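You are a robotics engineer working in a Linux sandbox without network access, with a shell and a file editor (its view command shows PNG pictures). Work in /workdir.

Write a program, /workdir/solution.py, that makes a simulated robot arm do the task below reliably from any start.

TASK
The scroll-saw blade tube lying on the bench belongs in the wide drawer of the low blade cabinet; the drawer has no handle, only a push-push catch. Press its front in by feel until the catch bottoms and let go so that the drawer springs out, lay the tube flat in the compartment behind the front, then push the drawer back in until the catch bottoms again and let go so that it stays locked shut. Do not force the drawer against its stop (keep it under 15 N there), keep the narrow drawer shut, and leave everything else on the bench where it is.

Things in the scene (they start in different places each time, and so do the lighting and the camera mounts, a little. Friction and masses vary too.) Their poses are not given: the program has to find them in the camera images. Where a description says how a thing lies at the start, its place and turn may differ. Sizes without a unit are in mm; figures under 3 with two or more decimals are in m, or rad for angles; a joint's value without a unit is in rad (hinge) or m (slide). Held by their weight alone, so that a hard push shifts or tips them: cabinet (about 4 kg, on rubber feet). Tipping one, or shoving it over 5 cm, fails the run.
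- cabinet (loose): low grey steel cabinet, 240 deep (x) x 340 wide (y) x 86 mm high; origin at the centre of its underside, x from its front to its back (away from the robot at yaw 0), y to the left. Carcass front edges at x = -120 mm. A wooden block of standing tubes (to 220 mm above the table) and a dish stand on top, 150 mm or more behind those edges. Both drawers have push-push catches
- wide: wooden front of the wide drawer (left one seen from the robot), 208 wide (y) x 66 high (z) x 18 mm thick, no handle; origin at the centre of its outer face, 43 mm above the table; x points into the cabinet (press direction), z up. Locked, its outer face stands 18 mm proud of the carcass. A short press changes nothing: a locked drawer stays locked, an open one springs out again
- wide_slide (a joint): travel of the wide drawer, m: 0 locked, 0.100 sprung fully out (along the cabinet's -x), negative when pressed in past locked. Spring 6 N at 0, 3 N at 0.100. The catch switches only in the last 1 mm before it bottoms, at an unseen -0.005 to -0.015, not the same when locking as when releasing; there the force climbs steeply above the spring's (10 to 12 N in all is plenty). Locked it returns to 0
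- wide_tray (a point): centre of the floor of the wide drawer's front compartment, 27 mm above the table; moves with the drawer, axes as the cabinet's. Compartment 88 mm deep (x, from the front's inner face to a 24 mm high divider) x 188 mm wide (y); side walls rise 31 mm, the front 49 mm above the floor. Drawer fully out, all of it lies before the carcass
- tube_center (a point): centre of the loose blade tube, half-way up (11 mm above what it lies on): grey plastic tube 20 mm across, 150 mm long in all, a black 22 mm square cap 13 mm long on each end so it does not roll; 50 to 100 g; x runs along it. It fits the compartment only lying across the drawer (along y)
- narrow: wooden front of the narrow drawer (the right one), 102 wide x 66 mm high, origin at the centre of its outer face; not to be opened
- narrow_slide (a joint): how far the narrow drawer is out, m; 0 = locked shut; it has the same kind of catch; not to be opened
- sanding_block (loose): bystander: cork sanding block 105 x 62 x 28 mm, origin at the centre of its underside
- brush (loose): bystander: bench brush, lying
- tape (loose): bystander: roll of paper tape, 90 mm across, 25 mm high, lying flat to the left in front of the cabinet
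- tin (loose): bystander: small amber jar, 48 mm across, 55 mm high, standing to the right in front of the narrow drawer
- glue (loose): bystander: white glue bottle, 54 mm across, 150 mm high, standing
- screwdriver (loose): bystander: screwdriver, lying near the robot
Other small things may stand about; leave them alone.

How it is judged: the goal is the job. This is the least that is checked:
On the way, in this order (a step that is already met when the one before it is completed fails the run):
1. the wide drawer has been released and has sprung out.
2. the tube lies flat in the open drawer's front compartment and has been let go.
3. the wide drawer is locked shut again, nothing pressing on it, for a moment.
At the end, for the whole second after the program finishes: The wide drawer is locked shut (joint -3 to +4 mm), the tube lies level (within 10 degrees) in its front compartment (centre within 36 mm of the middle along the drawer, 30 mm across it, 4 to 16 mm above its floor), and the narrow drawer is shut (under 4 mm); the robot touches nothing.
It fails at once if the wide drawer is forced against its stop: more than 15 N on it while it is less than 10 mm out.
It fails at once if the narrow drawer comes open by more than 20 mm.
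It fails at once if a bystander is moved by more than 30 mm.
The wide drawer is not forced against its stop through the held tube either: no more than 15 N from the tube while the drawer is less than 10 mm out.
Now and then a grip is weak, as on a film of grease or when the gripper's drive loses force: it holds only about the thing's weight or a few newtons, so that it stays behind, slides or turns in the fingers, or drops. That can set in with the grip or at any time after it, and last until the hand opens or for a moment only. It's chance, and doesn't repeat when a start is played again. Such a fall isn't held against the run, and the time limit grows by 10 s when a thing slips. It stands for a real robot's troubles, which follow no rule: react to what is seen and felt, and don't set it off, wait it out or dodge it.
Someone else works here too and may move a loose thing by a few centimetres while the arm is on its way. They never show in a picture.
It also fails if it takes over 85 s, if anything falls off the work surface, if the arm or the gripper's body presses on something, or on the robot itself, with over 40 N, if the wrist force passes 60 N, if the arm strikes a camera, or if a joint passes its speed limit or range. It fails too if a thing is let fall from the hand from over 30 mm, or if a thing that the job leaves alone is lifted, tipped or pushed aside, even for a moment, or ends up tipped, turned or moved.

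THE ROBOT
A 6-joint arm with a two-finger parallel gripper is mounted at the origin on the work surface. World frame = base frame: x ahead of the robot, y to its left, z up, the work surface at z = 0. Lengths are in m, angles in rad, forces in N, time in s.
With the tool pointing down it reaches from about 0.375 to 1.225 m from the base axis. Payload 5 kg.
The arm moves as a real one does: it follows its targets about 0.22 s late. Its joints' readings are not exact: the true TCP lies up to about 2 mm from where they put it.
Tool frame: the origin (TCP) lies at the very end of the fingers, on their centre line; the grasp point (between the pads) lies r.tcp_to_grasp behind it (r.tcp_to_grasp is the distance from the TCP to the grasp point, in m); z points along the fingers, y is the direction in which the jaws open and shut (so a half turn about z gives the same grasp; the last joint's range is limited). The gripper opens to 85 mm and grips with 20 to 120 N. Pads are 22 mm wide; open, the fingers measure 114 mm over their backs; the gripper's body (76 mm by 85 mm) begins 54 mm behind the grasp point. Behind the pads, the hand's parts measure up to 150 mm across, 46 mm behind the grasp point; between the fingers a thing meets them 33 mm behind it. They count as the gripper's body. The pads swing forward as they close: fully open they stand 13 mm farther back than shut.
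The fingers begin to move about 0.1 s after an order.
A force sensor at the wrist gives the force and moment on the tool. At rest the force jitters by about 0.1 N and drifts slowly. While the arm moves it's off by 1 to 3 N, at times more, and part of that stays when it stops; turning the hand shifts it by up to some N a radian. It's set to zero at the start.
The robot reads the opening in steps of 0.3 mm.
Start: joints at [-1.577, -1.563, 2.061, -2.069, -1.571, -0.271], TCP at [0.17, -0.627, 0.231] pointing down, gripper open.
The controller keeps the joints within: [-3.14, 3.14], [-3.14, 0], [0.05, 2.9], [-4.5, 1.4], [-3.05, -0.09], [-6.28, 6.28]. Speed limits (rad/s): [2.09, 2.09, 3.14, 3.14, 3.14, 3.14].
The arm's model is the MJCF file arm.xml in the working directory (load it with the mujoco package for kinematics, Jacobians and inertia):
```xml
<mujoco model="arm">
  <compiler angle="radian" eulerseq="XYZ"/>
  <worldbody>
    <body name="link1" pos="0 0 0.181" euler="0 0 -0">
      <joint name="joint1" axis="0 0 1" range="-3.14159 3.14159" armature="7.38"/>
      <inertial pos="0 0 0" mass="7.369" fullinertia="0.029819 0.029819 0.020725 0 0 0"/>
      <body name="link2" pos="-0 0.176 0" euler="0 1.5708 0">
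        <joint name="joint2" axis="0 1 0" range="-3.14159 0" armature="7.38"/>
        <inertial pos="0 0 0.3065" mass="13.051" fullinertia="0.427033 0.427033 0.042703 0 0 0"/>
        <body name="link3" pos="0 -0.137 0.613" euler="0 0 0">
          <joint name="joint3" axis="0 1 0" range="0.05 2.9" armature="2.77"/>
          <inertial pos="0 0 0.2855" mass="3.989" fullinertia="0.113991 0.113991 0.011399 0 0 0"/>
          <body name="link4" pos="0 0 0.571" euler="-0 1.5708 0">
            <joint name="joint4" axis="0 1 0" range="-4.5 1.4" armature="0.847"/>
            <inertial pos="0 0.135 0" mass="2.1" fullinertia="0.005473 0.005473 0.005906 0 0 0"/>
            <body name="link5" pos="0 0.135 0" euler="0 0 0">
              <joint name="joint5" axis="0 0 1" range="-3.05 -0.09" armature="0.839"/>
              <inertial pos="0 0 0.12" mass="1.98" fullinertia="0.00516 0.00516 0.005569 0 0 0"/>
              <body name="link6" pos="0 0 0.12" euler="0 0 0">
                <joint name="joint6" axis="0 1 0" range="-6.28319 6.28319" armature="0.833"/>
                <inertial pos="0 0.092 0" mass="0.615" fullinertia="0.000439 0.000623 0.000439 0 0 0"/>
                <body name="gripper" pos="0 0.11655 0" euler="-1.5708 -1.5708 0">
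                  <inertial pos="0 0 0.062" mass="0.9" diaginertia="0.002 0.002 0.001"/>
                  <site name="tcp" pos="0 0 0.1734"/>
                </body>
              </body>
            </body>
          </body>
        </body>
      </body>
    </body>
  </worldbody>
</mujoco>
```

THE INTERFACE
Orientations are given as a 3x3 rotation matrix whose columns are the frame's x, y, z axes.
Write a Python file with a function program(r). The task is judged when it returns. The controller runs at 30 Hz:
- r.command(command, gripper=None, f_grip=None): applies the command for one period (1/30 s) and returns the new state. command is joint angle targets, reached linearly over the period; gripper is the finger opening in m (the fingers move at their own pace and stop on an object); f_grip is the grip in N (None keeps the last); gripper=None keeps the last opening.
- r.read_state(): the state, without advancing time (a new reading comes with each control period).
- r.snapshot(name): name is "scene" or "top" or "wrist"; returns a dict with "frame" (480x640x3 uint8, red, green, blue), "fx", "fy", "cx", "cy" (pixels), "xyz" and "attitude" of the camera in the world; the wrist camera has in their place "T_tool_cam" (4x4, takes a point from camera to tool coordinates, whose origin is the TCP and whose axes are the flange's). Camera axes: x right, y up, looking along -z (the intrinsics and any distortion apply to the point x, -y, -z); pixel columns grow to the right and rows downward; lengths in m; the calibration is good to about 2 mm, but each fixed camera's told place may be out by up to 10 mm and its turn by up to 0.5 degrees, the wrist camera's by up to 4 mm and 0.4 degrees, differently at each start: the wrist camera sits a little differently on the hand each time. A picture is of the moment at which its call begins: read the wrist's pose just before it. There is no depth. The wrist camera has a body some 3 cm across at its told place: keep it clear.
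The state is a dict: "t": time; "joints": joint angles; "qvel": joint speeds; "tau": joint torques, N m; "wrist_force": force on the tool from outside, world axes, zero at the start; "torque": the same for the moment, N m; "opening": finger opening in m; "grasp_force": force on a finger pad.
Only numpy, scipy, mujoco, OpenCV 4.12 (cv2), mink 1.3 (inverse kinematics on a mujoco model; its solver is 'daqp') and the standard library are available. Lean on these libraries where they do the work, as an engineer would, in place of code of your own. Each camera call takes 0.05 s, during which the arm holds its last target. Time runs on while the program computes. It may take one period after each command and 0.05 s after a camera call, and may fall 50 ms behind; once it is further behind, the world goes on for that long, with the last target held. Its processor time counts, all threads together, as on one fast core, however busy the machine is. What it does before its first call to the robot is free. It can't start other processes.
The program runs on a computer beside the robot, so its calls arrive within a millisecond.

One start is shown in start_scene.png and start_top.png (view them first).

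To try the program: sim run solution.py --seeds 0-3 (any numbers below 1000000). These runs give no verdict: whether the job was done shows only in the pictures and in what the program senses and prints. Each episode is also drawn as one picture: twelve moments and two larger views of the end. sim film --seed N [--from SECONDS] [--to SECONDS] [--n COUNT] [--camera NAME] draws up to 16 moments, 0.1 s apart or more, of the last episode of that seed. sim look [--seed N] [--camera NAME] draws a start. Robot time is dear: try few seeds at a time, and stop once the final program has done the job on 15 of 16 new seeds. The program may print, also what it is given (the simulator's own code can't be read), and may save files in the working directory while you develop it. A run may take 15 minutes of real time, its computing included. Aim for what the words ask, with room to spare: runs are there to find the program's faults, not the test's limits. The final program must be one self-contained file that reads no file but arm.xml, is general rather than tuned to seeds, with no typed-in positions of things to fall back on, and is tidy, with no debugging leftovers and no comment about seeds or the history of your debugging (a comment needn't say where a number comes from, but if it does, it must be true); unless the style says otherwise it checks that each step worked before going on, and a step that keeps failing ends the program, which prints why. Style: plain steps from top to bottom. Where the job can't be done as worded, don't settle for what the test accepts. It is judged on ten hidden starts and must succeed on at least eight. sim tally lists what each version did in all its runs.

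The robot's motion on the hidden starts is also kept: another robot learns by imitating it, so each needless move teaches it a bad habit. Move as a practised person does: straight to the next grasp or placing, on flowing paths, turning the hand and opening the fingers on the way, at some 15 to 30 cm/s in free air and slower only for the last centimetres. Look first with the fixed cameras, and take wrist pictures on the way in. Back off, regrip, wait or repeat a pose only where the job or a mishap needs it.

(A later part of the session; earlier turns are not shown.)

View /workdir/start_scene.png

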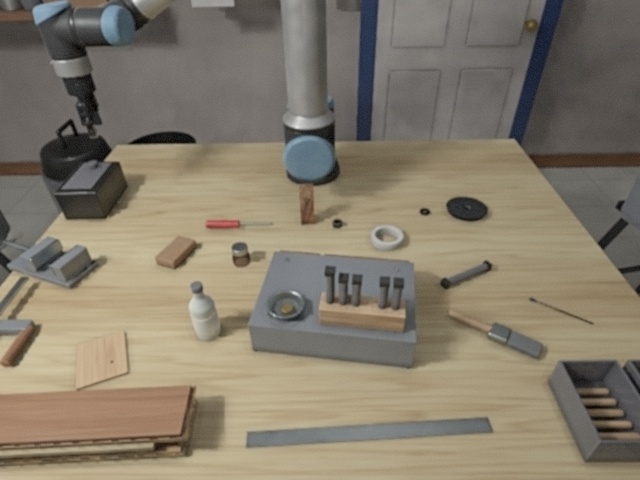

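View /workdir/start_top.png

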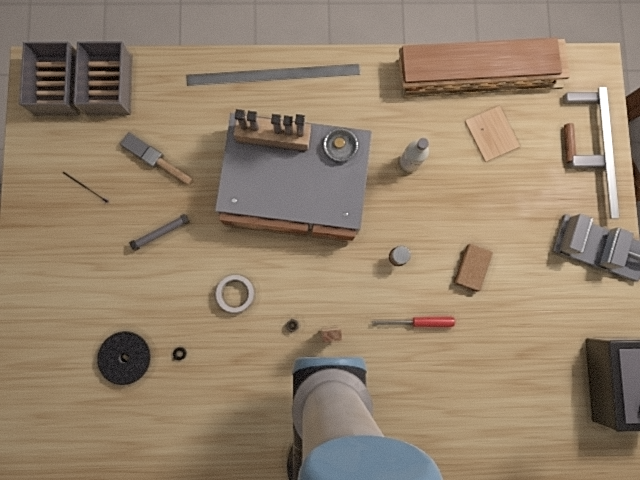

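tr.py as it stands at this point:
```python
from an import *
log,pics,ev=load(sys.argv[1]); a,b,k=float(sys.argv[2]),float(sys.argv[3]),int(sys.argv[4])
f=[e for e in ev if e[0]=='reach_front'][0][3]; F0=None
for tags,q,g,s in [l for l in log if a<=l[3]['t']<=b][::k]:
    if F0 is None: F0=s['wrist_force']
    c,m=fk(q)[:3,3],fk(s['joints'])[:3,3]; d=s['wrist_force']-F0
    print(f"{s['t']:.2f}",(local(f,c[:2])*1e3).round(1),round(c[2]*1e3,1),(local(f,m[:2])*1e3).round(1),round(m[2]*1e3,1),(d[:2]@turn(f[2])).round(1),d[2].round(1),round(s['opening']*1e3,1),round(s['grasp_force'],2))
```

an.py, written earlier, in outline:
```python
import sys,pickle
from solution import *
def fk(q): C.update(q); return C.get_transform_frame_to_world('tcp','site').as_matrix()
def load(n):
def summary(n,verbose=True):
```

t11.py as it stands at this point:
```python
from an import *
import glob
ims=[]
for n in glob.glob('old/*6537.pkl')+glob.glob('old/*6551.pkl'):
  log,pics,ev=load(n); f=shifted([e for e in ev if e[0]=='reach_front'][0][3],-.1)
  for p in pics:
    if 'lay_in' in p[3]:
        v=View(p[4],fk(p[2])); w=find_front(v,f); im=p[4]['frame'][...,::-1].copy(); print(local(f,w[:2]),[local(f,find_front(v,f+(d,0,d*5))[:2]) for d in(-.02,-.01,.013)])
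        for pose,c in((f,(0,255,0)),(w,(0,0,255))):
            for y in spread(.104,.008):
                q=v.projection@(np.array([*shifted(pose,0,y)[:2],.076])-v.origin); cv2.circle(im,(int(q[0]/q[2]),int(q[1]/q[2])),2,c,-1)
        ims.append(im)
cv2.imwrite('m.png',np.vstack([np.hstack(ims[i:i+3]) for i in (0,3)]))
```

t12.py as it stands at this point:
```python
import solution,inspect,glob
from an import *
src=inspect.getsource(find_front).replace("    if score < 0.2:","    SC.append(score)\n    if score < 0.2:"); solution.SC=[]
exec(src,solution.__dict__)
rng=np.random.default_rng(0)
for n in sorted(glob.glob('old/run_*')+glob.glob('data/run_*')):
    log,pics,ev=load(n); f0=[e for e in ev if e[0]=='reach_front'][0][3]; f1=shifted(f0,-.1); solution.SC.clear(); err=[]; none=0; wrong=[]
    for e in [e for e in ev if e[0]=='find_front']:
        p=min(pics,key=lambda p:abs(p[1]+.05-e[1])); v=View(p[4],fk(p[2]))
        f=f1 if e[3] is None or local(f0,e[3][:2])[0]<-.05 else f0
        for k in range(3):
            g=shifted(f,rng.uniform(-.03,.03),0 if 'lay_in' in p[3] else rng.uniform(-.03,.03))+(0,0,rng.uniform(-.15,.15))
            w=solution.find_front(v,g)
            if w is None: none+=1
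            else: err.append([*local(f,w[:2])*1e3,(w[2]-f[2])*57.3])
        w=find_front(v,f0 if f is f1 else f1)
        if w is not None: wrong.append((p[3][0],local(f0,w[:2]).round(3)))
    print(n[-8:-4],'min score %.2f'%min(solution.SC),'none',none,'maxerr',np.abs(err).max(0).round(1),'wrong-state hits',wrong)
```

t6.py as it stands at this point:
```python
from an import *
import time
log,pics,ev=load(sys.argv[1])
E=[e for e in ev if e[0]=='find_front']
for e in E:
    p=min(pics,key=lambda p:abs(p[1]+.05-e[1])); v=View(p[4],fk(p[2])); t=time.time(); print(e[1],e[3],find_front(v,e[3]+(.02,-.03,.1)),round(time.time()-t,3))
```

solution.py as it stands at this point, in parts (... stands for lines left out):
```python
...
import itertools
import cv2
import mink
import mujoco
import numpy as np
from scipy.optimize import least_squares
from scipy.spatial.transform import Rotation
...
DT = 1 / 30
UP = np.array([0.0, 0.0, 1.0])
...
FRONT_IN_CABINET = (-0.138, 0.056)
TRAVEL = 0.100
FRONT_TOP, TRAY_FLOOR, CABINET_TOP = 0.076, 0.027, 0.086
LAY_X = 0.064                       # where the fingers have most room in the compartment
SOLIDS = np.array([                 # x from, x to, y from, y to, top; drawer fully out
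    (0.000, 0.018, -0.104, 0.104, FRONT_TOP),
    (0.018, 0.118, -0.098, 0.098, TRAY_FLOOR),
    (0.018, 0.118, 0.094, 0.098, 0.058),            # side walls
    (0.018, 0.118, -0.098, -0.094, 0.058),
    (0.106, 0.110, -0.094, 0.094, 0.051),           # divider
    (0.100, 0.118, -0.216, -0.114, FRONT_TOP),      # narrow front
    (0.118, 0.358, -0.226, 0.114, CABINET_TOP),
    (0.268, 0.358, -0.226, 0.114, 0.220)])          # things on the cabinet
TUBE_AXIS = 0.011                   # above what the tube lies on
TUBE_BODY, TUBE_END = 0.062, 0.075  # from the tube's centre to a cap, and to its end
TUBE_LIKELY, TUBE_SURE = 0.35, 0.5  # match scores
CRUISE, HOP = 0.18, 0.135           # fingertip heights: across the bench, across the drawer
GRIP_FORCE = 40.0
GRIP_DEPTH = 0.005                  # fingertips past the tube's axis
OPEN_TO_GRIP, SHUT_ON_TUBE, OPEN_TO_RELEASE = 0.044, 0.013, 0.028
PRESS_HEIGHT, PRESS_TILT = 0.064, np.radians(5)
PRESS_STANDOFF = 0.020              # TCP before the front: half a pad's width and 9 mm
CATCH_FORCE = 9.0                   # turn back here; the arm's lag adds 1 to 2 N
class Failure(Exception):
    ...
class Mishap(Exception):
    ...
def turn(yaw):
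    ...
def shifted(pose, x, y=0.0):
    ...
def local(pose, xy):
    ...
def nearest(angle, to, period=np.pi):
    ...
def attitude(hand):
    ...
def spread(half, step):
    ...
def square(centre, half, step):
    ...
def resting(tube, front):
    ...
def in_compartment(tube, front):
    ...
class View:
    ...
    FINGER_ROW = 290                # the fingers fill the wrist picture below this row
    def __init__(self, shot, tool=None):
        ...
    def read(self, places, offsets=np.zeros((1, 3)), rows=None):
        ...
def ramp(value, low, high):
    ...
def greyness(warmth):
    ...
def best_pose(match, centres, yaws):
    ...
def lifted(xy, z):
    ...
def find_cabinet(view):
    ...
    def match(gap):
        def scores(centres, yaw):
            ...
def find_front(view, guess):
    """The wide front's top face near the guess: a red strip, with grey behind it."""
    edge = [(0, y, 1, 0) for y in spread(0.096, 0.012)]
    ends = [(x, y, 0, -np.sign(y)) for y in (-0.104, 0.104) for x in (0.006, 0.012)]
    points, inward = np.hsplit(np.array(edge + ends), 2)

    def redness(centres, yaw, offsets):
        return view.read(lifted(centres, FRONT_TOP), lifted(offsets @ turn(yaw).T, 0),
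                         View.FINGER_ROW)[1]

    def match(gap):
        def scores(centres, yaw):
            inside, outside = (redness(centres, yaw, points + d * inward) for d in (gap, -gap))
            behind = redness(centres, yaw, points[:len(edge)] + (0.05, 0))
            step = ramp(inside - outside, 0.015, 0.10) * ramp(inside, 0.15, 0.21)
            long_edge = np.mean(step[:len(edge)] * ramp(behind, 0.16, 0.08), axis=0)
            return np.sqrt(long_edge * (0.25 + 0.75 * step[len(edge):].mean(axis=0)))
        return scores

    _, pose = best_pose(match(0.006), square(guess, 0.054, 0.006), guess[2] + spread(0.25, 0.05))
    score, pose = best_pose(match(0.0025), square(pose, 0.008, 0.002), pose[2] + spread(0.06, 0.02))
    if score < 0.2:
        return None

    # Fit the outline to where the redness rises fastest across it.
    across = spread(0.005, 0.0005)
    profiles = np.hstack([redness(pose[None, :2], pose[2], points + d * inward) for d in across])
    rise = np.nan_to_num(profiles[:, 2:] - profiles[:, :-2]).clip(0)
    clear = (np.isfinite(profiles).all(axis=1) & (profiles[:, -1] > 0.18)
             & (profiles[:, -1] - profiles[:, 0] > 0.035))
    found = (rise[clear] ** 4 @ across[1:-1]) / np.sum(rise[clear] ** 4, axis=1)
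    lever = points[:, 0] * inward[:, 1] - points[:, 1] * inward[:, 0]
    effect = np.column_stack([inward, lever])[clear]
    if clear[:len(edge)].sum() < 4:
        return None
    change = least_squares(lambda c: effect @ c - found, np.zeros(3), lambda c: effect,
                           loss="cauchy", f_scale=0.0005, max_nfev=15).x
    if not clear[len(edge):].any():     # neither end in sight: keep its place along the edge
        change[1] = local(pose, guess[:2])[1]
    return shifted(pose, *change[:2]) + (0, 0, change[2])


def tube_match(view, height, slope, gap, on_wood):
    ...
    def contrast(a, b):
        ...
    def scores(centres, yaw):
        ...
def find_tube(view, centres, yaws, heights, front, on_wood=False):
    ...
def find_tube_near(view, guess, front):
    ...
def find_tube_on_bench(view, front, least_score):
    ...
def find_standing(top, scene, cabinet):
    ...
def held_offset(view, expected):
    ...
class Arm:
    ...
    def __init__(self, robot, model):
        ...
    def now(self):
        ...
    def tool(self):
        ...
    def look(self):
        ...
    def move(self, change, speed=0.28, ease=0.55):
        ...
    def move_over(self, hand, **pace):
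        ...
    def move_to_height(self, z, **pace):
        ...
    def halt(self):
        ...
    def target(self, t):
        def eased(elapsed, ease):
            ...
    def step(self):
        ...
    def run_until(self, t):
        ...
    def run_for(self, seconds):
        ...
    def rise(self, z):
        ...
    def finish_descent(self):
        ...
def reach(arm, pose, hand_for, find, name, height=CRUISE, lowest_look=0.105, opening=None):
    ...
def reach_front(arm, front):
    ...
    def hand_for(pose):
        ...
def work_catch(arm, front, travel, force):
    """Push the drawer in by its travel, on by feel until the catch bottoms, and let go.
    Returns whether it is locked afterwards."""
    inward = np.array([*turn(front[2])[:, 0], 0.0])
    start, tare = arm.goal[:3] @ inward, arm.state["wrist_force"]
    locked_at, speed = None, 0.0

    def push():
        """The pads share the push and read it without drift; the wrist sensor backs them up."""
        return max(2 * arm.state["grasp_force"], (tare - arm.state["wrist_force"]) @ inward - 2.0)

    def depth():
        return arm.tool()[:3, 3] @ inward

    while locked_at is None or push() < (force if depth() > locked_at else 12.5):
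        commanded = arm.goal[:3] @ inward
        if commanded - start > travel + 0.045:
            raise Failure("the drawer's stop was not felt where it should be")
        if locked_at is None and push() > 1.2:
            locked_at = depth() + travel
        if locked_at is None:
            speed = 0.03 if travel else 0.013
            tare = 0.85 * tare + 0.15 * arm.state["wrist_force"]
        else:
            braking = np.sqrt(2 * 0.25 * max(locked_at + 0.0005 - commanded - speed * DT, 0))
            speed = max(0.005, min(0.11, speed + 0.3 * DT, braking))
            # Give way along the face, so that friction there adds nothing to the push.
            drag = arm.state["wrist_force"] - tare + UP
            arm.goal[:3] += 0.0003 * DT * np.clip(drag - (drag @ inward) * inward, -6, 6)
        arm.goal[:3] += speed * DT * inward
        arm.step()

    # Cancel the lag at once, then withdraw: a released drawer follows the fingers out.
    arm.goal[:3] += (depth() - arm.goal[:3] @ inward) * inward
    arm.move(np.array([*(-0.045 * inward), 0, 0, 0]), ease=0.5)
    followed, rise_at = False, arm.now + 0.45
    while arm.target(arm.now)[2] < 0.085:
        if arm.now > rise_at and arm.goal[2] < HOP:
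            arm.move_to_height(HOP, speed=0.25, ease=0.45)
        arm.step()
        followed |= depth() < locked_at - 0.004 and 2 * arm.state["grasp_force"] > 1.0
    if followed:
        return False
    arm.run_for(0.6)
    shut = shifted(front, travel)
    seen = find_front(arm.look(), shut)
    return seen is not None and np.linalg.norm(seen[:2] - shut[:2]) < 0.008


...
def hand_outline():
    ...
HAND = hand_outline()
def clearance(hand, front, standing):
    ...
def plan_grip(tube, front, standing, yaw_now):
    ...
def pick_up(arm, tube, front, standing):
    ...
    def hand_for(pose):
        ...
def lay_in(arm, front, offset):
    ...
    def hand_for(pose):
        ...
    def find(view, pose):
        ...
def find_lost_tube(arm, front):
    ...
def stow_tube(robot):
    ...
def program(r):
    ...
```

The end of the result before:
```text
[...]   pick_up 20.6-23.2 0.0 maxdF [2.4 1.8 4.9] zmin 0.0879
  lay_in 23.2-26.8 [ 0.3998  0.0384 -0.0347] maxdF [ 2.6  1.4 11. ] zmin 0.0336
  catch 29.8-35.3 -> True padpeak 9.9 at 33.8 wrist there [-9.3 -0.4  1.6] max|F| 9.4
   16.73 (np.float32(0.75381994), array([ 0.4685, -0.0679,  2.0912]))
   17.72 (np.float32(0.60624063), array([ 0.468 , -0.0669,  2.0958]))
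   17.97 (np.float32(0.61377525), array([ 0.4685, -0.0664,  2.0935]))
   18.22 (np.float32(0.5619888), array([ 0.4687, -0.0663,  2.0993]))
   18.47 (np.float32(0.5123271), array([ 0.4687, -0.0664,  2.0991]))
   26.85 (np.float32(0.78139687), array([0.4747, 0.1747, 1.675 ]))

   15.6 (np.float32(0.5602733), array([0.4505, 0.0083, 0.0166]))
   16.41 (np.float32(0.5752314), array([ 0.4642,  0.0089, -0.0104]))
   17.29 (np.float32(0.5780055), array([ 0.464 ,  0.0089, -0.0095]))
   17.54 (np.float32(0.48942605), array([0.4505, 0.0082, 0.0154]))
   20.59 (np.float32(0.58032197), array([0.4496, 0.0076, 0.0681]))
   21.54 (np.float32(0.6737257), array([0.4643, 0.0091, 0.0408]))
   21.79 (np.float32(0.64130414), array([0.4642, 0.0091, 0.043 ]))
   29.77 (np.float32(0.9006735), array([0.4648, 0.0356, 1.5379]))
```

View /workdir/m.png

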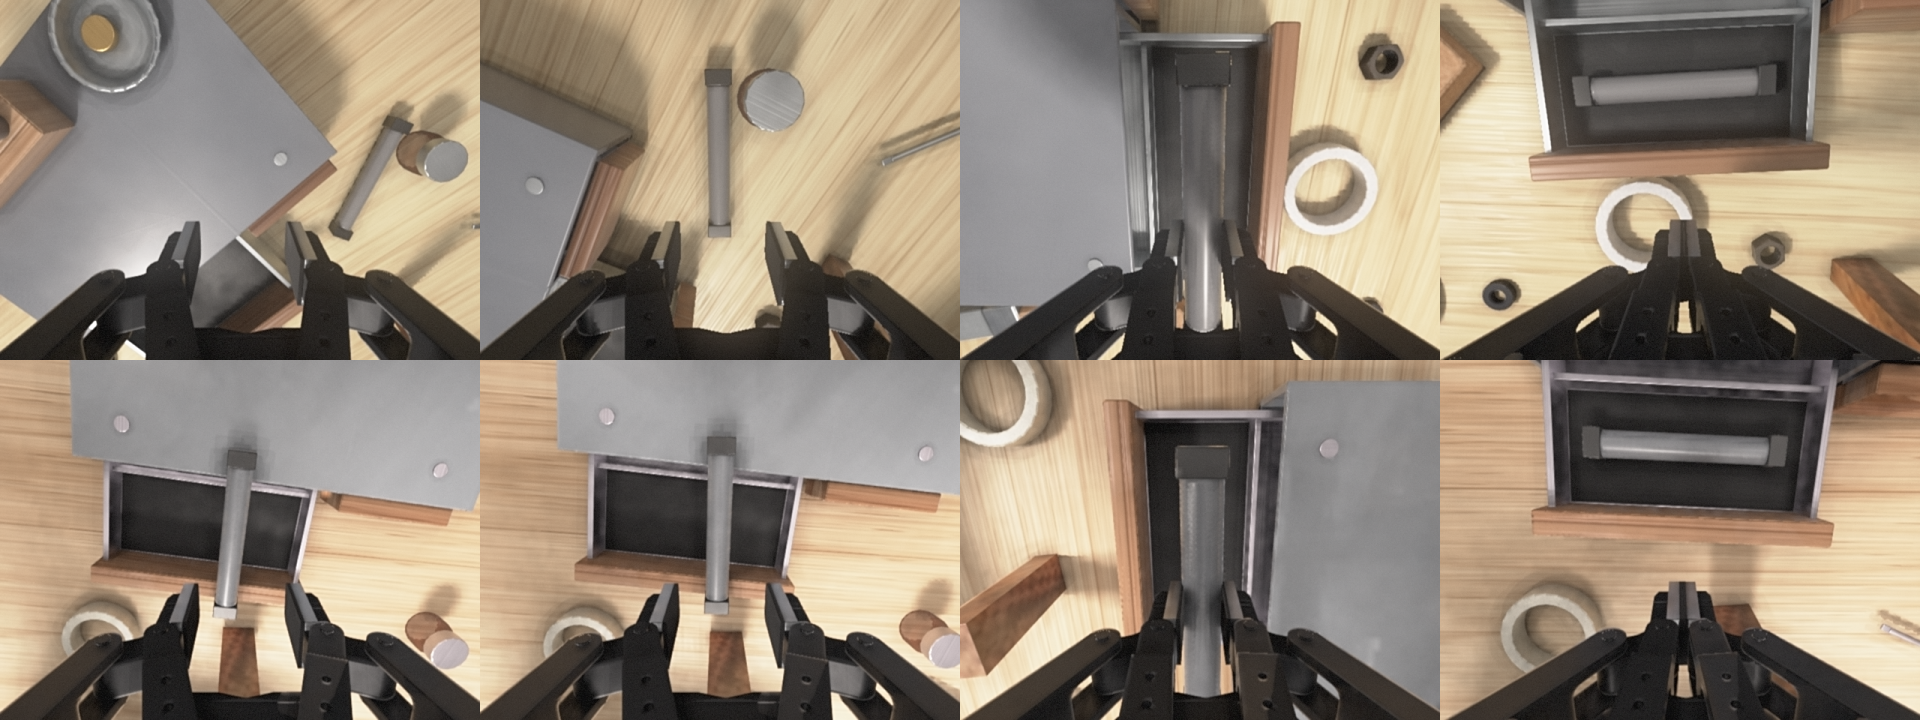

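```bash
cd /workdir; python tr.py data/run_1052180381.pkl 18.3 19.4 1; python tr.py old/run_2310767777.pkl 25.4 26.1 2; python tr.py data/run_1052180381.pkl 22.8 23.7 2
```

```text
18.31 [-46.6 -27. ] 86.7 [-45.5 -27. ] 94.9 [0. 0.] 0.0 44.1 0.0
18.34 [-46.6 -27. ] 86.7 [-45.8 -27. ] 93.1 [-0.5 -0.6] -0.5 44.1 0.0
18.38 [-46.6 -27. ] 86.7 [-46. -27.] 91.6 [-0.   0.2] -0.4 44.1 0.0
18.41 [-46.6 -27. ] 86.7 [-46.2 -27. ] 90.5 [0.4 0.6] 0.2 44.1 0.0
18.44 [-46.6 -27. ] 86.7 [-46.3 -27. ] 89.6 [0.5 0.2] -0.1 44.1 0.0
18.48 [-46.6 -27. ] 86.7 [-46.4 -27. ] 88.9 [0.3 0.4] 0.2 44.1 0.0
18.51 [-46.6 -27. ] 86.7 [-46.5 -27. ] 88.4 [0.2 0.5] 0.4 44.1 0.0
18.54 [-46.6 -27. ] 86.7 [-46.5 -27. ] 88.0 [0.2 0.5] 0.1 44.1 0.0
18.57 [-46.6 -27. ] 86.7 [-46.6 -27. ] 87.7 [0.4 0.3] 0.1 40.6 0.0
18.61 [-46.6 -27. ] 86.7 [-46.6 -27. ] 87.4 [0.4 0.4] 0.3 35.8 0.0
18.64 [-46.6 -27. ] 86.7 [-46.6 -27. ] 87.3 [0.2 0.3] 0.2 30.8 0.0
18.68 [-46.6 -27. ] 86.7 [-46.6 -27. ] 87.1 [0.2 0.2] 0.3 25.8 0.0
18.71 [-46.6 -27. ] 86.7 [-46.6 -27. ] 87.0 [0.5 0. ] 0.4 20.7 0.0
18.74 [-46.6 -27. ] 86.7 [-46.6 -27. ] 87.0 [-1.2  0.4] 6.0 18.4 39.26
18.77 [-46.6 -27. ] 86.7 [-46.5 -27.1] 87.1 [-1.2  0.6] 5.4 18.4 39.16
18.81 [-46.6 -27. ] 86.7 [-46.5 -27.1] 87.0 [-1.6  0.5] 5.8 18.4 39.2
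18.84 [-46.6 -27. ] 86.7 [-46.4 -27.1] 87.0 [-1.7  0.6] 6.2 18.4 39.23
18.88 [-46.6 -27. ] 86.8 [-46.4 -27.1] 87.0 [-1.7  0.4] 6.3 18.4 39.26
18.91 [-46.6 -27. ] 87.0 [-46.4 -27.1] 87.0 [0.7 0.4] 3.2 18.4 39.09
18.94 [-46.6 -26.9] 87.6 [-46.4 -27.1] 87.0 [0.4 0.4] 3.2 18.4 39.12
18.98 [-46.6 -26.8] 88.8 [-46.4 -27.1] 87.0 [0.8 0.1] 1.2 18.6 32.86
19.01 [-46.5 -26.7] 90.6 [-46.5 -27. ] 87.0 [-0.3  0.4] -0.4 19.5 10.13
19.04 [-46.4 -26.4] 93.1 [-46.7 -27. ] 87.2 [0.1 0.6] -0.4 19.8 3.5
19.07 [-46.3 -26.1] 96.4 [-46.7 -26.9] 87.7 [0.  0.4] -0.1 19.8 2.16
19.11 [-46.1 -25.7] 100.4 [-46.7 -26.8] 88.5 [ 0.2 -0.5] -0.1 19.8 2.13
19.14 [-45.9 -25.2] 105.1 [-46.7 -26.7] 89.6 [-0.5  0.4] -0.8 19.8 2.05
19.18 [-45.7 -24.7] 110.6 [-46.6 -26.5] 91.3 [-0.6  0.9] -0.6 19.8 1.84
19.21 [-45.5 -24. ] 116.6 [-46.5 -26.3] 93.5 [-1.   0.2] -0.8 19.8 0.29
19.24 [-45.2 -23.3] 123.1 [-46.4 -26. ] 96.2 [-0.5 -0.4] -1.1 18.1 0.52
19.27 [-44.9 -22.5] 129.9 [-46.2 -25.7] 99.6 [-0.1 -0.4] -1.1 14.2 0.04
19.31 [-44.9 -22.5] 129.9 [-46.  -25.3] 103.5 [-0.4  0.8] -1.0 13.0 0.0
19.34 [-44.9 -22.5] 130.1 [-45.7 -24.9] 107.8 [ 0.  -0.4] -0.1 13.0 0.0
19.38 [-44.9 -22.6] 130.6 [-45.3 -24.5] 112.0 [ 0.3 -0.5] 0.6 13.0 0.0
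25.43 [-46.7 -26.9] 86.7 [-46.7 -26.9] 87.0 [0. 0.] 0.0 20.7 0.0
25.49 [-46.7 -26.9] 86.7 [-46.6 -27. ] 87.1 [-1.5 -0.1] 5.0 18.4 39.15
25.56 [-46.7 -26.9] 86.7 [-46.5 -27. ] 87.0 [-1.8  0. ] 5.9 18.4 39.22
25.62 [-46.7 -26.9] 87.0 [-46.5 -27. ] 87.0 [-1.9  0.3] 6.1 18.4 39.26
25.69 [-46.6 -26.7] 88.8 [-46.5 -27. ] 87.0 [ 0.7 -0.2] 2.0 18.4 39.05
25.76 [-46.5 -26.3] 93.1 [-46.7 -26.9] 87.2 [ 0.1 -0.3] -0.8 19.8 3.43
25.82 [-46.2 -25.6] 100.4 [-46.7 -26.7] 88.5 [ 0.8 -0.6] -1.0 19.8 1.92
25.89 [-45.8 -24.6] 110.6 [-46.7 -26.4] 91.3 [-0.4 -0.8] -0.8 19.8 1.67
25.96 [-45.2 -23.2] 123.1 [-46.4 -25.9] 96.3 [-0.  -1.4] -0.5 18.1 0.46
26.02 [-44.9 -22.5] 130.0 [-46.  -25.2] 103.5 [-0.5 -0.9] -0.4 13.0 0.0
26.09 [-45.  -22.5] 130.6 [-45.4 -24.5] 112.1 [-0.5 -2.4] 0.1 13.0 0.0
22.82 [-32.9 -25.8] 87.7 [-33.  -25.8] 89.0 [0. 0.] 0.0 44.1 0.0
22.89 [-32.9 -25.8] 87.7 [-33.  -25.8] 88.4 [-0. -0.] 0.2 44.1 0.0
22.96 [-32.9 -25.8] 87.7 [-32.9 -25.8] 88.1 [-0.1 -0.1] -0.1 35.8 0.0
23.02 [-32.9 -25.8] 87.7 [-32.9 -25.8] 87.9 [-0.2 -0.4] 0.3 25.8 0.0
23.09 [-32.9 -25.8] 87.7 [-32.9 -25.8] 87.9 [-1.4 -0.3] 5.1 18.4 39.22
23.16 [-32.9 -25.8] 87.7 [-32.8 -25.8] 87.9 [-1.5 -0. ] 4.7 18.4 39.14
23.23 [-32.9 -25.8] 87.7 [-32.8 -25.9] 87.9 [-1.6 -0. ] 5.2 18.4 39.16
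23.29 [-32.9 -25.7] 88.6 [-32.7 -25.9] 87.9 [-1.4 -0. ] 4.7 18.4 39.17
23.36 [-33.  -25.4] 91.5 [-32.8 -25.8] 88.0 [ 0.  -0.6] 0.9 18.4 39.01
23.43 [-33.  -24.9] 97.2 [-33.  -25.7] 88.6 [-0.4 -0.4] -1.3 18.4 39.05
23.49 [-33.1 -24.1] 105.9 [-33.1 -25.4] 90.5 [-0.7 -0.5] -0.9 18.4 39.06
23.56 [-33.3 -22.9] 117.3 [-33.2 -25.1] 94.3 [ 0.4 -0.4] -1.2 18.4 39.06
23.62 [-33.4 -21.4] 130.4 [-33.2 -24.5] 100.4 [ 0.3 -1.7] -1.3 18.4 39.06
23.69 [-33.6 -19.8] 144.0 [-33.1 -23.7] 108.6 [-0.9 -1.8] -1.2 18.4 39.06
```

```bash
cd /workdir; mv data/run_* old; python -m pyflakes solution.py 2>&1|head; awk 'length>100' solution.py; sim run solution.py --seeds 100-107
```

```text
seed 100: ran (25.8 s)
  peaks (forces smoothed over 0.04 s; joint_speed as a share of its limit): {'wrist_N': 11.11, 'joint_speed': 0.63}
  printed:
    done: the tube is in the drawer and the drawer is locked
seed 101: ran (28.28 s)
  peaks (forces smoothed over 0.04 s; joint_speed as a share of its limit): {'wrist_N': 12.78, 'joint_speed': 0.53}
  printed:
    done: the tube is in the drawer and the drawer is locked
seed 102: ran (28.07 s)
  peaks (forces smoothed over 0.04 s; joint_speed as a share of its limit): {'wrist_N': 12.37, 'joint_speed': 0.56}; upsets: ['tube was moved 26 mm at 8.5 s']
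  printed:
    the drawer did not stay locked
    stopped: the drawer front is not where it was
seed 103: ran (25.9 s)
  peaks (forces smoothed over 0.04 s; joint_speed as a share of its limit): {'wrist_N': 10.7, 'joint_speed': 0.48}; upsets: ['tube was moved 18 mm at 9.4 s']
  printed:
    done: the tube is in the drawer and the drawer is locked
seed 104: ran (26.83 s)
  peaks (forces smoothed over 0.04 s; joint_speed as a share of its limit): {'wrist_N': 16.78, 'joint_speed': 0.48}
  printed:
    done: the tube is in the drawer and the drawer is locked
seed 105: ran (25.8 s)
  peaks (forces smoothed over 0.04 s; joint_speed as a share of its limit): {'wrist_N': 11.8, 'joint_speed': 0.55}; upsets: ['tube was moved 29 mm at 9.3 s']
  printed:
    done: the tube is in the drawer and the drawer is locked
seed 106: ran (25.8 s)
  peaks (forces smoothed over 0.04 s; joint_speed as a share of its limit): {'wrist_N': 10.17, 'joint_speed': 0.48}
  printed:
    done: the tube is in the drawer and the drawer is locked
seed 107: ran (24.22 s, 0.05 s of it while the program computed)
  peaks (forces smoothed over 0.04 s; joint_speed as a share of its limit): {'wrist_N': 11.14, 'joint_speed': 0.52}
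  printed:
    done: the tube is in the drawer and the drawer is locked
seed 100 drawn, picture: /workdir/pics/film_44_100.png
seed 101 drawn, picture: /workdir/pics/film_44_101.png
seed 102 drawn, picture: /workdir/pics/film_44_102.png
seed 103 drawn, picture: /workdir/pics/film_44_103.png
seed 104 drawn, picture: /workdir/pics/film_44_104.png
seed 105 drawn, picture: /workdir/pics/film_44_105.png
seed 106 drawn, picture: /workdir/pics/film_44_106.png
seed 107 drawn, picture: /workdir/pics/film_44_107.png
8 run
```

View /workdir/pics/film_44_102.png

```bash
cd /workdir; cat solution.py wrap.py > dev.py; sim run dev.py --seeds 102;sim run dev.py --seeds 104; python an.py v $(ls -tr data/run_*) | grep -v held
```

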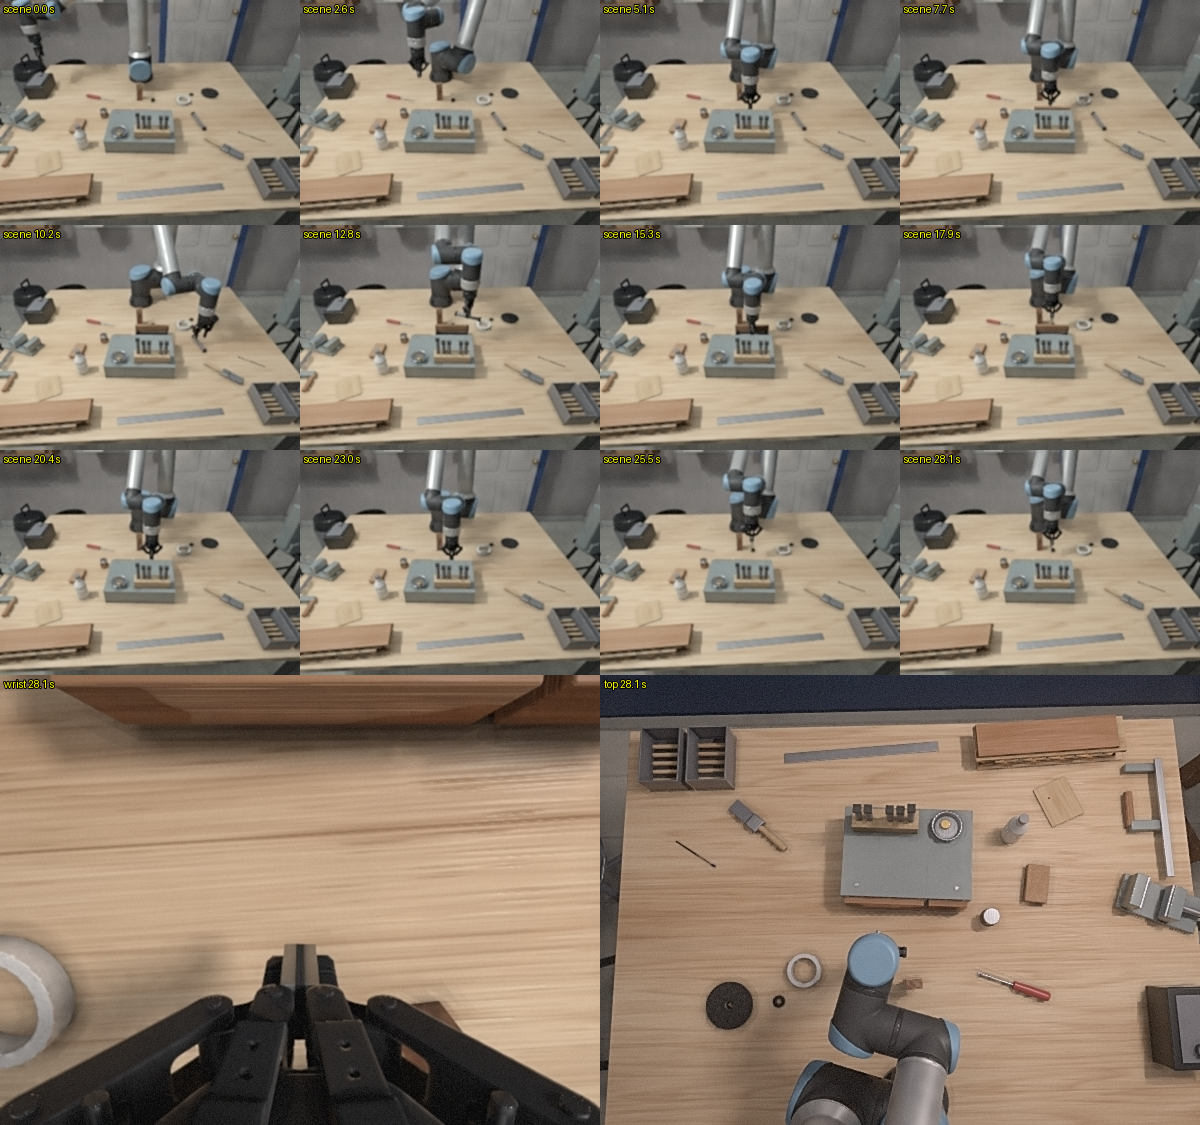

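```text
seed 102: ran (26.1 s)
  peaks (forces smoothed over 0.04 s; joint_speed as a share of its limit): {'wrist_N': 12.34, 'joint_speed': 0.56}; upsets: ['tube was moved 26 mm at 8.5 s']
  printed:
    done: the tube is in the drawer and the drawer is locked
    data/run_8470238695.pkl
seed 102 drawn, picture: /workdir/pics/film_45_102.png
1 run
seed 104: ran (27.53 s)
  peaks (forces smoothed over 0.04 s; joint_speed as a share of its limit): {'wrist_N': 14.33, 'joint_speed': 0.48}
  printed:
    done: the tube is in the drawer and the drawer is locked
    data/run_9836311160.pkl
seed 104 drawn, picture: /workdir/pics/film_46_104.png
1 run
data/run_8470238695.pkl
     find_cabinet 0.00-0.00 [ 0.6512  0.002  -0.0602]
     find_tube 0.00-0.00 (np.float32(0.7722541), array([0.5547, 0.3385, 0.2552]))
     find_front 3.25-3.25 [ 0.5093  0.0498 -0.0542]
     find_front 3.50-3.50 [ 0.5102  0.0498 -0.0521]
     find_front 3.75-3.75 [ 0.5104  0.0498 -0.0517]
     find_front 4.00-4.00 [ 0.5104  0.0507 -0.0515]
     reach_front 0.10-4.67 [ 0.5104  0.0507 -0.0515]
  catch 4.7-7.6 -> False padpeak 10.7 at 6.9 wrist there [-10.7   0.6   2.4] max|F| 11.1
     find_tube 9.12-9.12 (np.float32(0.8822786), array([0.5243, 0.3402, 0.2609]))
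     find_tube 9.37-9.37 (np.float32(0.87767106), array([0.5248, 0.3405, 0.262 ]))
     find_tube 9.62-9.62 (np.float32(0.88441366), array([0.5245, 0.3405, 0.2632]))
     find_tube 9.87-9.87 (np.float32(0.8926855), array([0.5243, 0.3407, 0.2604]))
  pick_up 7.6-11.1 0.0 maxdF [4.7 1.2 9.4] zmin 0.0063
     find_front 13.08-13.08 [ 0.4108  0.069  -0.0533]
     find_front 13.33-13.33 [ 0.4099  0.0682 -0.0554]
     find_front 13.58-13.58 [ 0.4097  0.068  -0.0564]
  lay_in 11.1-15.5 [ 0.4097  0.068  -0.0564] maxdF [ 4.6  1.1 13.4] zmin 0.0332
     find_front 17.37-17.37 [ 0.4118  0.07   -0.0554]
     find_front 17.62-17.62 [ 0.4117  0.0695 -0.0549]
     reach_front 15.48-18.38 [ 0.4117  0.0695 -0.0549]
     find_tube 18.38-18.38 (np.float32(0.875023), array([0.4768, 0.0622, 1.5171]))
     find_front 24.80-24.80 [ 0.51    0.0598 -0.0542]
  catch 18.4-24.8 -> True padpeak 9.9 at 23.4 wrist there [-9.1  0.4  1.6] max|F| 9.5
data/run_9836311160.pkl
     find_cabinet 0.00-0.00 [ 0.713   0.1001 -0.1127]
     find_tube 0.00-0.00 (np.float32(0.8267638), array([ 0.4243, -0.3436,  1.5121]))
     find_front 3.72-3.72 [ 0.5924  0.169  -0.1097]
     find_front 3.97-3.97 [ 0.5924  0.169  -0.1097]
     find_front 4.22-4.22 [ 0.5923  0.169  -0.1091]
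     find_front 4.47-4.47 [ 0.5921  0.169  -0.1102]
     reach_front 0.10-5.10 [ 0.5921  0.169  -0.1102]
  catch 5.1-8.4 -> False padpeak 11.0 at 7.6 wrist there [-10.8   1.    2.2] max|F| 11.1
     find_tube 10.72-10.72 (np.float32(0.8317457), array([ 0.4333, -0.3473,  1.51  ]))
     find_tube 10.97-10.97 (np.float32(0.8303958), array([ 0.4334, -0.347 ,  1.511 ]))
     find_tube 11.22-11.22 (np.float32(0.8450183), array([ 0.4335, -0.3467,  1.5102]))
     find_tube 11.47-11.47 (np.float32(0.852833), array([ 0.4332, -0.3462,  1.5094]))
  pick_up 8.4-12.6 0.0 maxdF [ 3.7  4.7 13.4] zmin 0.0063
     find_front 15.52-15.52 [ 0.4943  0.1807 -0.1085]
     find_front 15.77-15.77 [ 0.4944  0.1807 -0.1092]
     find_front 16.02-16.02 [ 0.4944  0.1808 -0.109 ]
  lay_in 12.6-17.8 [ 0.4944  0.1808 -0.109 ] maxdF [ 1.8  1.2 10.2] zmin 0.0336
     find_front 19.70-19.70 [ 0.4927  0.1807 -0.1107]
     find_front 19.95-19.95 [ 0.4927  0.1806 -0.1102]
     reach_front 17.82-20.75 [ 0.4927  0.1806 -0.1102]
     find_tube 20.75-20.75 (np.float32(0.83794564), array([0.5571, 0.1722, 1.4626]))
     find_front 26.23-26.23 [ 0.592   0.1694 -0.1088]
  catch 20.8-26.2 -> True padpeak 10.3 at 24.8 wrist there [-9.4  1.   1.8] max|F| 9.8
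```

```bash
cd /workdir; cat > t11.py <<'E'
from an import *
log,pics,ev=load('data/run_8470238695.pkl'); ims=[]
for i in (5,-1):
    p=pics[i]; e=min([e for e in ev if e[0]=='find_front'],key=lambda e:abs(e[1]-p[1]-.05)); v=View(p[4],fk(p[2])); im=p[4]['frame'][...,::-1].copy()
    for y in spread(.104,.008):
        q=v.projection@(np.array([*shifted(e[3],0,y)[:2],.076])-v.origin); cv2.circle(im,(int(q[0]/q[2]),int(q[1]/q[2])),2,(0,0,255),-1)
    ims.append(np.hstack([im,cv2.cvtColor(np.clip(v.layers[...,1]*600,0,255).astype(np.uint8),8)])[:300])
cv2.imwrite('m.png',cv2.resize(np.vstack(ims),None,fx=1.5,fy=1.5))
E
python t11.py
```

View /workdir/m.png

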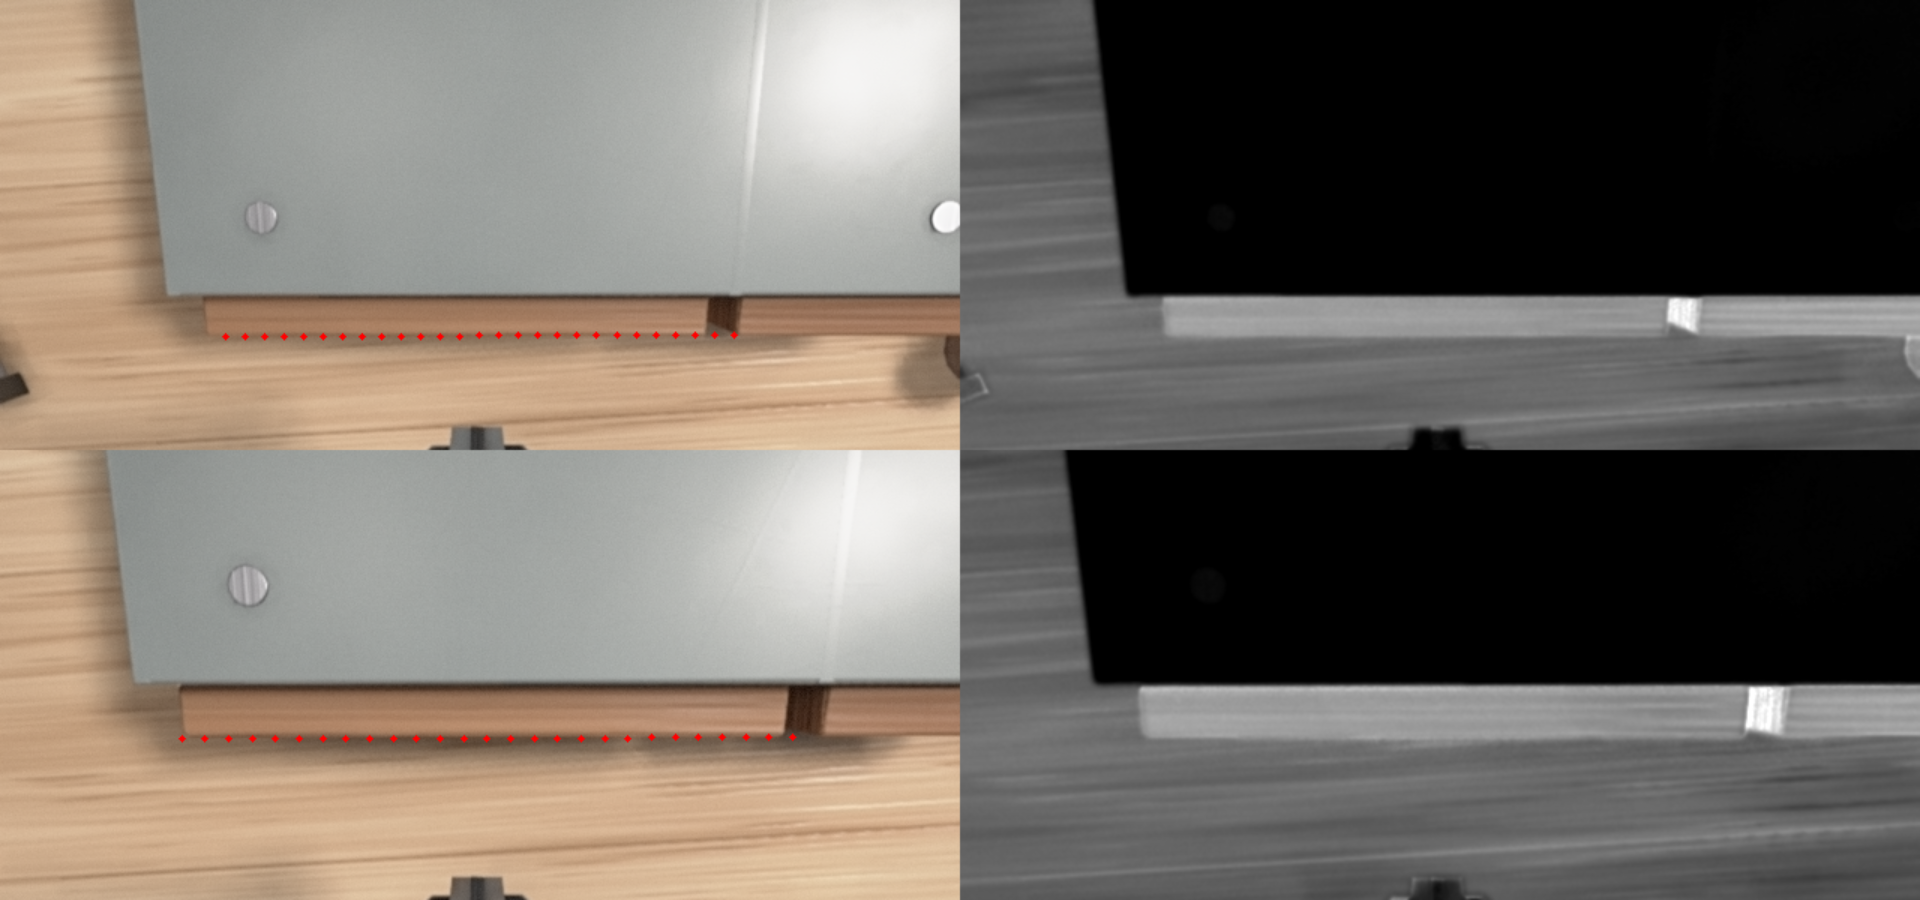

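```bash
cd /workdir; python - <<'E'
s=open('solution.py').read()
def rep(a,b):
    global s
    assert s.count(a)==1,(s.count(a),a); s=s.replace(a,b)
rep('''        return view.read(lifted(centres, FRONT_TOP), lifted(offsets @ turn(yaw).T, 0),
                         View.FINGER_ROW)[1]
''','''        """Capped, since the shaded gap between the two fronts is redder than they are."""
        return np.minimum(0.26, view.read(lifted(centres, FRONT_TOP),
                                          lifted(offsets @ turn(yaw).T, 0), View.FINGER_ROW)[1])
''')
rep("np.linalg.norm(seen[:2] - shut[:2]) < 0.008","np.all(np.abs(local(shut, seen[:2])) < (0.008, 0.03))")
open('solution.py','w').write(s)
E
mv data/run_* old; python t12.py; python t6.py old/run_8470238695.pkl
```

```text
0381 min score 0.40 none 0 maxerr [1.7 1.8 0.6] wrong-state hits []
8107 min score 0.54 none 0 maxerr [1.7 4.4 0.4] wrong-state hits []
7167 min score 0.42 none 0 maxerr [1.4 1.4 0.7] wrong-state hits []
7248 min score 0.29 none 0 maxerr [10.1 43.   3.4] wrong-state hits []
7777 min score 0.41 none 0 maxerr [1.6 2.  0.6] wrong-state hits []
7972 min score 0.54 none 0 maxerr [1.7 4.3 0.4] wrong-state hits []
8140 min score 0.53 none 0 maxerr [0.5 0.3 0.2] wrong-state hits []
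4415 min score 0.49 none 0 maxerr [1.8 4.3 1.3] wrong-state hits []
7789 min score 0.54 none 0 maxerr [1.7 4.4 0.4] wrong-state hits []
4628 min score 0.58 none 0 maxerr [3.5 2.  0.4] wrong-state hits []
6938 min score 0.41 none 0 maxerr [1.4 1.3 0.8] wrong-state hits []
6108 min score 0.58 none 0 maxerr [2.9 1.9 0.6] wrong-state hits [('reach_front', array([-0.017, -0.002]))]
7509 min score 0.54 none 0 maxerr [1.7 4.3 0.3] wrong-state hits []
6537 min score 0.42 none 0 maxerr [2.6 5.1 0.1] wrong-state hits []
4316 min score 0.54 none 0 maxerr [3.6 2.  1.3] wrong-state hits []
8695 min score 0.51 none 0 maxerr [ 1.5 14.3  0.3] wrong-state hits [('reach_front', array([-0.018, -0.002]))]
5526 min score 0.51 none 0 maxerr [1.7 1.7 1.2] wrong-state hits []
6551 min score 0.46 none 0 maxerr [0.5 1.  0.4] wrong-state hits []
7315 min score 0.53 none 0 maxerr [4.2 2.9 0.7] wrong-state hits []
1160 min score 0.49 none 0 maxerr [1.5 0.9 0.2] wrong-state hits []
0306 min score 0.57 none 0 maxerr [0.5 0.3 0.2] wrong-state hits []
3.25 [ 0.5093  0.0498 -0.0542] [ 0.5099  0.0597 -0.0565] 0.008
3.5 [ 0.5102  0.0498 -0.0521] [ 0.5107  0.06   -0.0525] 0.007
3.75 [ 0.5104  0.0498 -0.0517] [ 0.5109  0.0598 -0.0536] 0.006
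4.0 [ 0.5104  0.0507 -0.0515] [ 0.5108  0.0597 -0.0522] 0.006
13.0833 [ 0.4108  0.069  -0.0533] [ 0.4108  0.0691 -0.0534] 0.008
13.3333 [ 0.4099  0.0682 -0.0554] [ 0.41    0.0682 -0.0553] 0.008
13.5833 [ 0.4097  0.068  -0.0564] [ 0.4097  0.068  -0.0561] 0.007
17.3667 [ 0.4118  0.07   -0.0554] [ 0.4118  0.0701 -0.0552] 0.007
17.6167 [ 0.4117  0.0695 -0.0549] [ 0.4117  0.0695 -0.0546] 0.007
24.8 [ 0.51    0.0598 -0.0542] [ 0.5101  0.0599 -0.0549] 0.007
```

```bash
cd /workdir; cat > t13.py <<'E'
from an import *
rng=np.random.default_rng(1)
log,pics,ev=load('old/run_2117697248.pkl'); f=shifted([e for e in ev if e[0]=='reach_front'][0][3],-.1)
for p in pics:
    if 'lay_in' in p[3]:
        v=View(p[4],fk(p[2])); out=[]
        for k in range(12):
            w=find_front(v,shifted(f,rng.uniform(-.01,.01),0)+(0,0,rng.uniform(-.05,.05)))
            out.append('None' if w is None else '%.0f,%.0f,%.0f'%(*local(f,w[:2])*1e3,(w[2]-f[2])*57))
        print(round(p[1],1),round(fk(p[2])[2,3],3),' '.join(out))
E
python t13.py
```

```text
23.2 0.18 -4,3,1 -4,3,1 -4,3,1 -4,3,1 -4,3,1 -4,3,1 -4,3,1 -4,3,1 -4,3,1 -4,3,1 -4,3,1 -4,3,1
23.4 0.176 -4,2,0 -4,2,1 -4,2,1 -4,2,1 -4,2,1 -4,2,0 -4,2,0 -4,2,0 -4,2,1 -4,2,1 -4,2,0 -4,2,1
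23.7 0.155 -3,0,0 -4,0,0 -3,0,0 -4,-0,1 -5,1,0 -4,0,0 -4,0,0 -4,0,0 -6,1,0 -4,0,1 -6,1,1 -5,-0,1
24.6 0.15 -3,-0,0 -4,-0,0 -4,-0,1 -5,0,0 -4,0,0 -4,-0,0 -3,-0,0 -4,-0,1 -4,-0,0 -4,0,0 -5,0,0 -4,-0,0
24.8 0.169 -4,-0,0 -4,0,0 -8,1,1 -3,-0,0 -6,1,0 -3,-0,0 -4,-0,0 -4,0,1 2,-1,-6 -5,0,1 -7,0,1 -7,1,1
25.1 0.154 -4,0,0 -3,-0,0 -7,0,0 -3,-0,0 -4,-0,0 -3,0,1 -3,-0,0 -3,-0,0 8,54,-9 -5,0,0 -6,-0,1 -3,0,-0
25.5 0.109 -5,0,-0 -1,-0,-0 -8,1,-0 -6,1,-0 -2,-0,-0 -8,0,-0 2,-1,1 -3,-0,-0 -5,0,-0 -3,0,-0 -4,0,-0 -5,0,-0
25.8 0.121 -3,-0,-0 -6,1,-0 8,46,-9 -5,0,-0 -7,-0,-0 -4,-51,-0 -4,0,-0 -3,-0,-0 -3,-0,-0 7,57,-7 -8,2,-0 -8,1,-0
26.0 0.128 -1,-0,-0 6,39,-7 -5,0,-0 -3,-0,-0 -3,0,-0 -3,0,-0 -5,1,0 -3,0,-0 -7,1,-1 -6,-0,0 -5,0,0 -23,-132,-0
```

```bash
cd /workdir; python - <<'E'
s=open('solution.py').read()
def rep(a,b):
    global s
    assert s.count(a)==1,(s.count(a),a); s=s.replace(a,b)
rep("            return np.sqrt(long_edge * (0.25 + 0.75 * step[len(edge):].mean(axis=0)))","""            moved = np.linalg.norm(centres - guess[:2], axis=1) + 0.2 * abs(yaw - guess[2])
            return long_edge * (0.6 + 0.4 * step[len(edge):].mean(axis=0)) * (1 - 1.5 * moved)""")
rep("    if score < 0.2:\n","    if score < 0.1:\n")
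rep('''    if not clear[len(edge):].any():     # neither end in sight: keep its place along the edge
        change[1] = local(pose, guess[:2])[1]
    return shifted(pose, *change[:2]) + (0, 0, change[2])
''','''    pose = shifted(pose, *change[:2]) + (0, 0, change[2])
    if not clear[len(edge):].any():     # neither end in sight: keep its place along the edge
        pose = shifted(pose, 0, local(pose, guess[:2])[1])
    return pose
''')
open('solution.py','w').write(s)
E
sed -i 's/score < 0.2/score < 0.1/g' t12.py; python t13.py; python t12.py
```

```text
23.2 0.18 -4,3,1 -4,3,1 -4,3,1 -4,3,1 -4,3,1 -4,3,1 -4,3,1 -4,3,1 -4,3,1 -4,3,1 -4,3,1 -4,3,1
23.4 0.176 -4,2,1 -4,2,0 -4,2,1 -4,2,0 -4,2,1 -4,2,1 -4,2,0 -4,2,1 -4,2,0 -4,2,1 -4,2,0 -4,2,0
23.7 0.155 -4,0,0 -4,-0,0 -4,0,0 -4,0,0 -3,-0,0 -4,-0,0 -4,0,0 4,0,0 -3,-0,0 -4,0,0 -5,-0,1 -3,0,0
24.6 0.15 -4,-0,0 -4,-0,0 -4,-0,0 -4,-0,0 -4,-0,0 -4,-0,0 -4,-0,0 -4,-0,0 -4,-0,0 -4,-0,0 -4,-0,0 -4,0,0
24.8 0.169 -4,0,0 -4,-0,0 -4,-0,1 -4,-0,0 -3,-0,0 -4,-0,1 -3,-0,0 -3,0,0 -3,0,0 -4,-0,0 -4,-0,0 -4,-0,0
25.1 0.154 -3,-0,0 -3,-0,0 -3,-0,0 -3,0,0 -3,0,0 -3,0,0 -3,-0,0 -4,-0,0 -3,-0,0 -3,-0,0 -3,0,0 -3,0,0
25.5 0.109 -3,0,-0 -3,-0,-0 -3,0,-0 -3,0,-0 -3,-0,-0 -3,-0,-0 -3,-0,-0 -3,-0,-0 -3,0,-0 -4,-0,0 -3,0,-0 -3,0,-0
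25.8 0.121 -3,-0,-0 -3,0,-0 -3,0,-0 -3,0,-0 -10,0,-0 -3,0,-0 -3,0,-0 -3,-0,-0 -3,-0,-0 -3,0,-0 -5,0,-0 -3,0,-0
26.0 0.128 -3,0,-0 -3,-0,-0 -3,0,-0 -3,-0,-0 -3,0,-0 -3,0,-0 -3,0,-0 -3,0,-0 -3,0,-0 0,-0,-0 -3,0,-0 -3,0,-0
0381 min score 0.24 none 0 maxerr [1.7 6.7 0.6] wrong-state hits []
8107 min score 0.35 none 0 maxerr [1.7 4.4 0.4] wrong-state hits []
7167 min score 0.24 none 0 maxerr [1.4 1.4 0.8] wrong-state hits []
7248 min score 0.32 none 0 maxerr [9.  2.8 0.6] wrong-state hits []
7777 min score 0.23 none 0 maxerr [ 1.6 29.3  0.5] wrong-state hits []
7972 min score 0.36 none 0 maxerr [1.7 4.3 0.4] wrong-state hits []
8140 min score 0.34 none 0 maxerr [0.5 0.4 0.2] wrong-state hits []
4415 min score 0.29 none 0 maxerr [1.7 4.2 1.2] wrong-state hits []
7789 min score 0.36 none 0 maxerr [1.7 4.4 0.4] wrong-state hits []
4628 min score 0.40 none 0 maxerr [3.5 2.  0.4] wrong-state hits []
6938 min score 0.25 none 0 maxerr [1.4 1.3 0.7] wrong-state hits []
6108 min score 0.39 none 0 maxerr [2.9 1.9 0.6] wrong-state hits [('reach_front', array([-0.016, -0.001]))]
7509 min score 0.35 none 0 maxerr [1.7 4.3 0.3] wrong-state hits []
6537 min score 0.46 none 0 maxerr [2.1 5.1 0.1] wrong-state hits []
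4316 min score 0.36 none 0 maxerr [3.6 2.  1.3] wrong-state hits []
8695 min score 0.35 none 0 maxerr [ 1.4 14.2  0.3] wrong-state hits []
5526 min score 0.30 none 0 maxerr [1.9 1.7 1.4] wrong-state hits []
6551 min score 0.29 none 0 maxerr [0.5 1.  0.3] wrong-state hits []
7315 min score 0.34 none 0 maxerr [4.2 3.  0.7] wrong-state hits []
1160 min score 0.30 none 0 maxerr [1.5 0.9 0.2] wrong-state hits []
0306 min score 0.38 none 0 maxerr [0.5 0.3 0.2] wrong-state hits []
```

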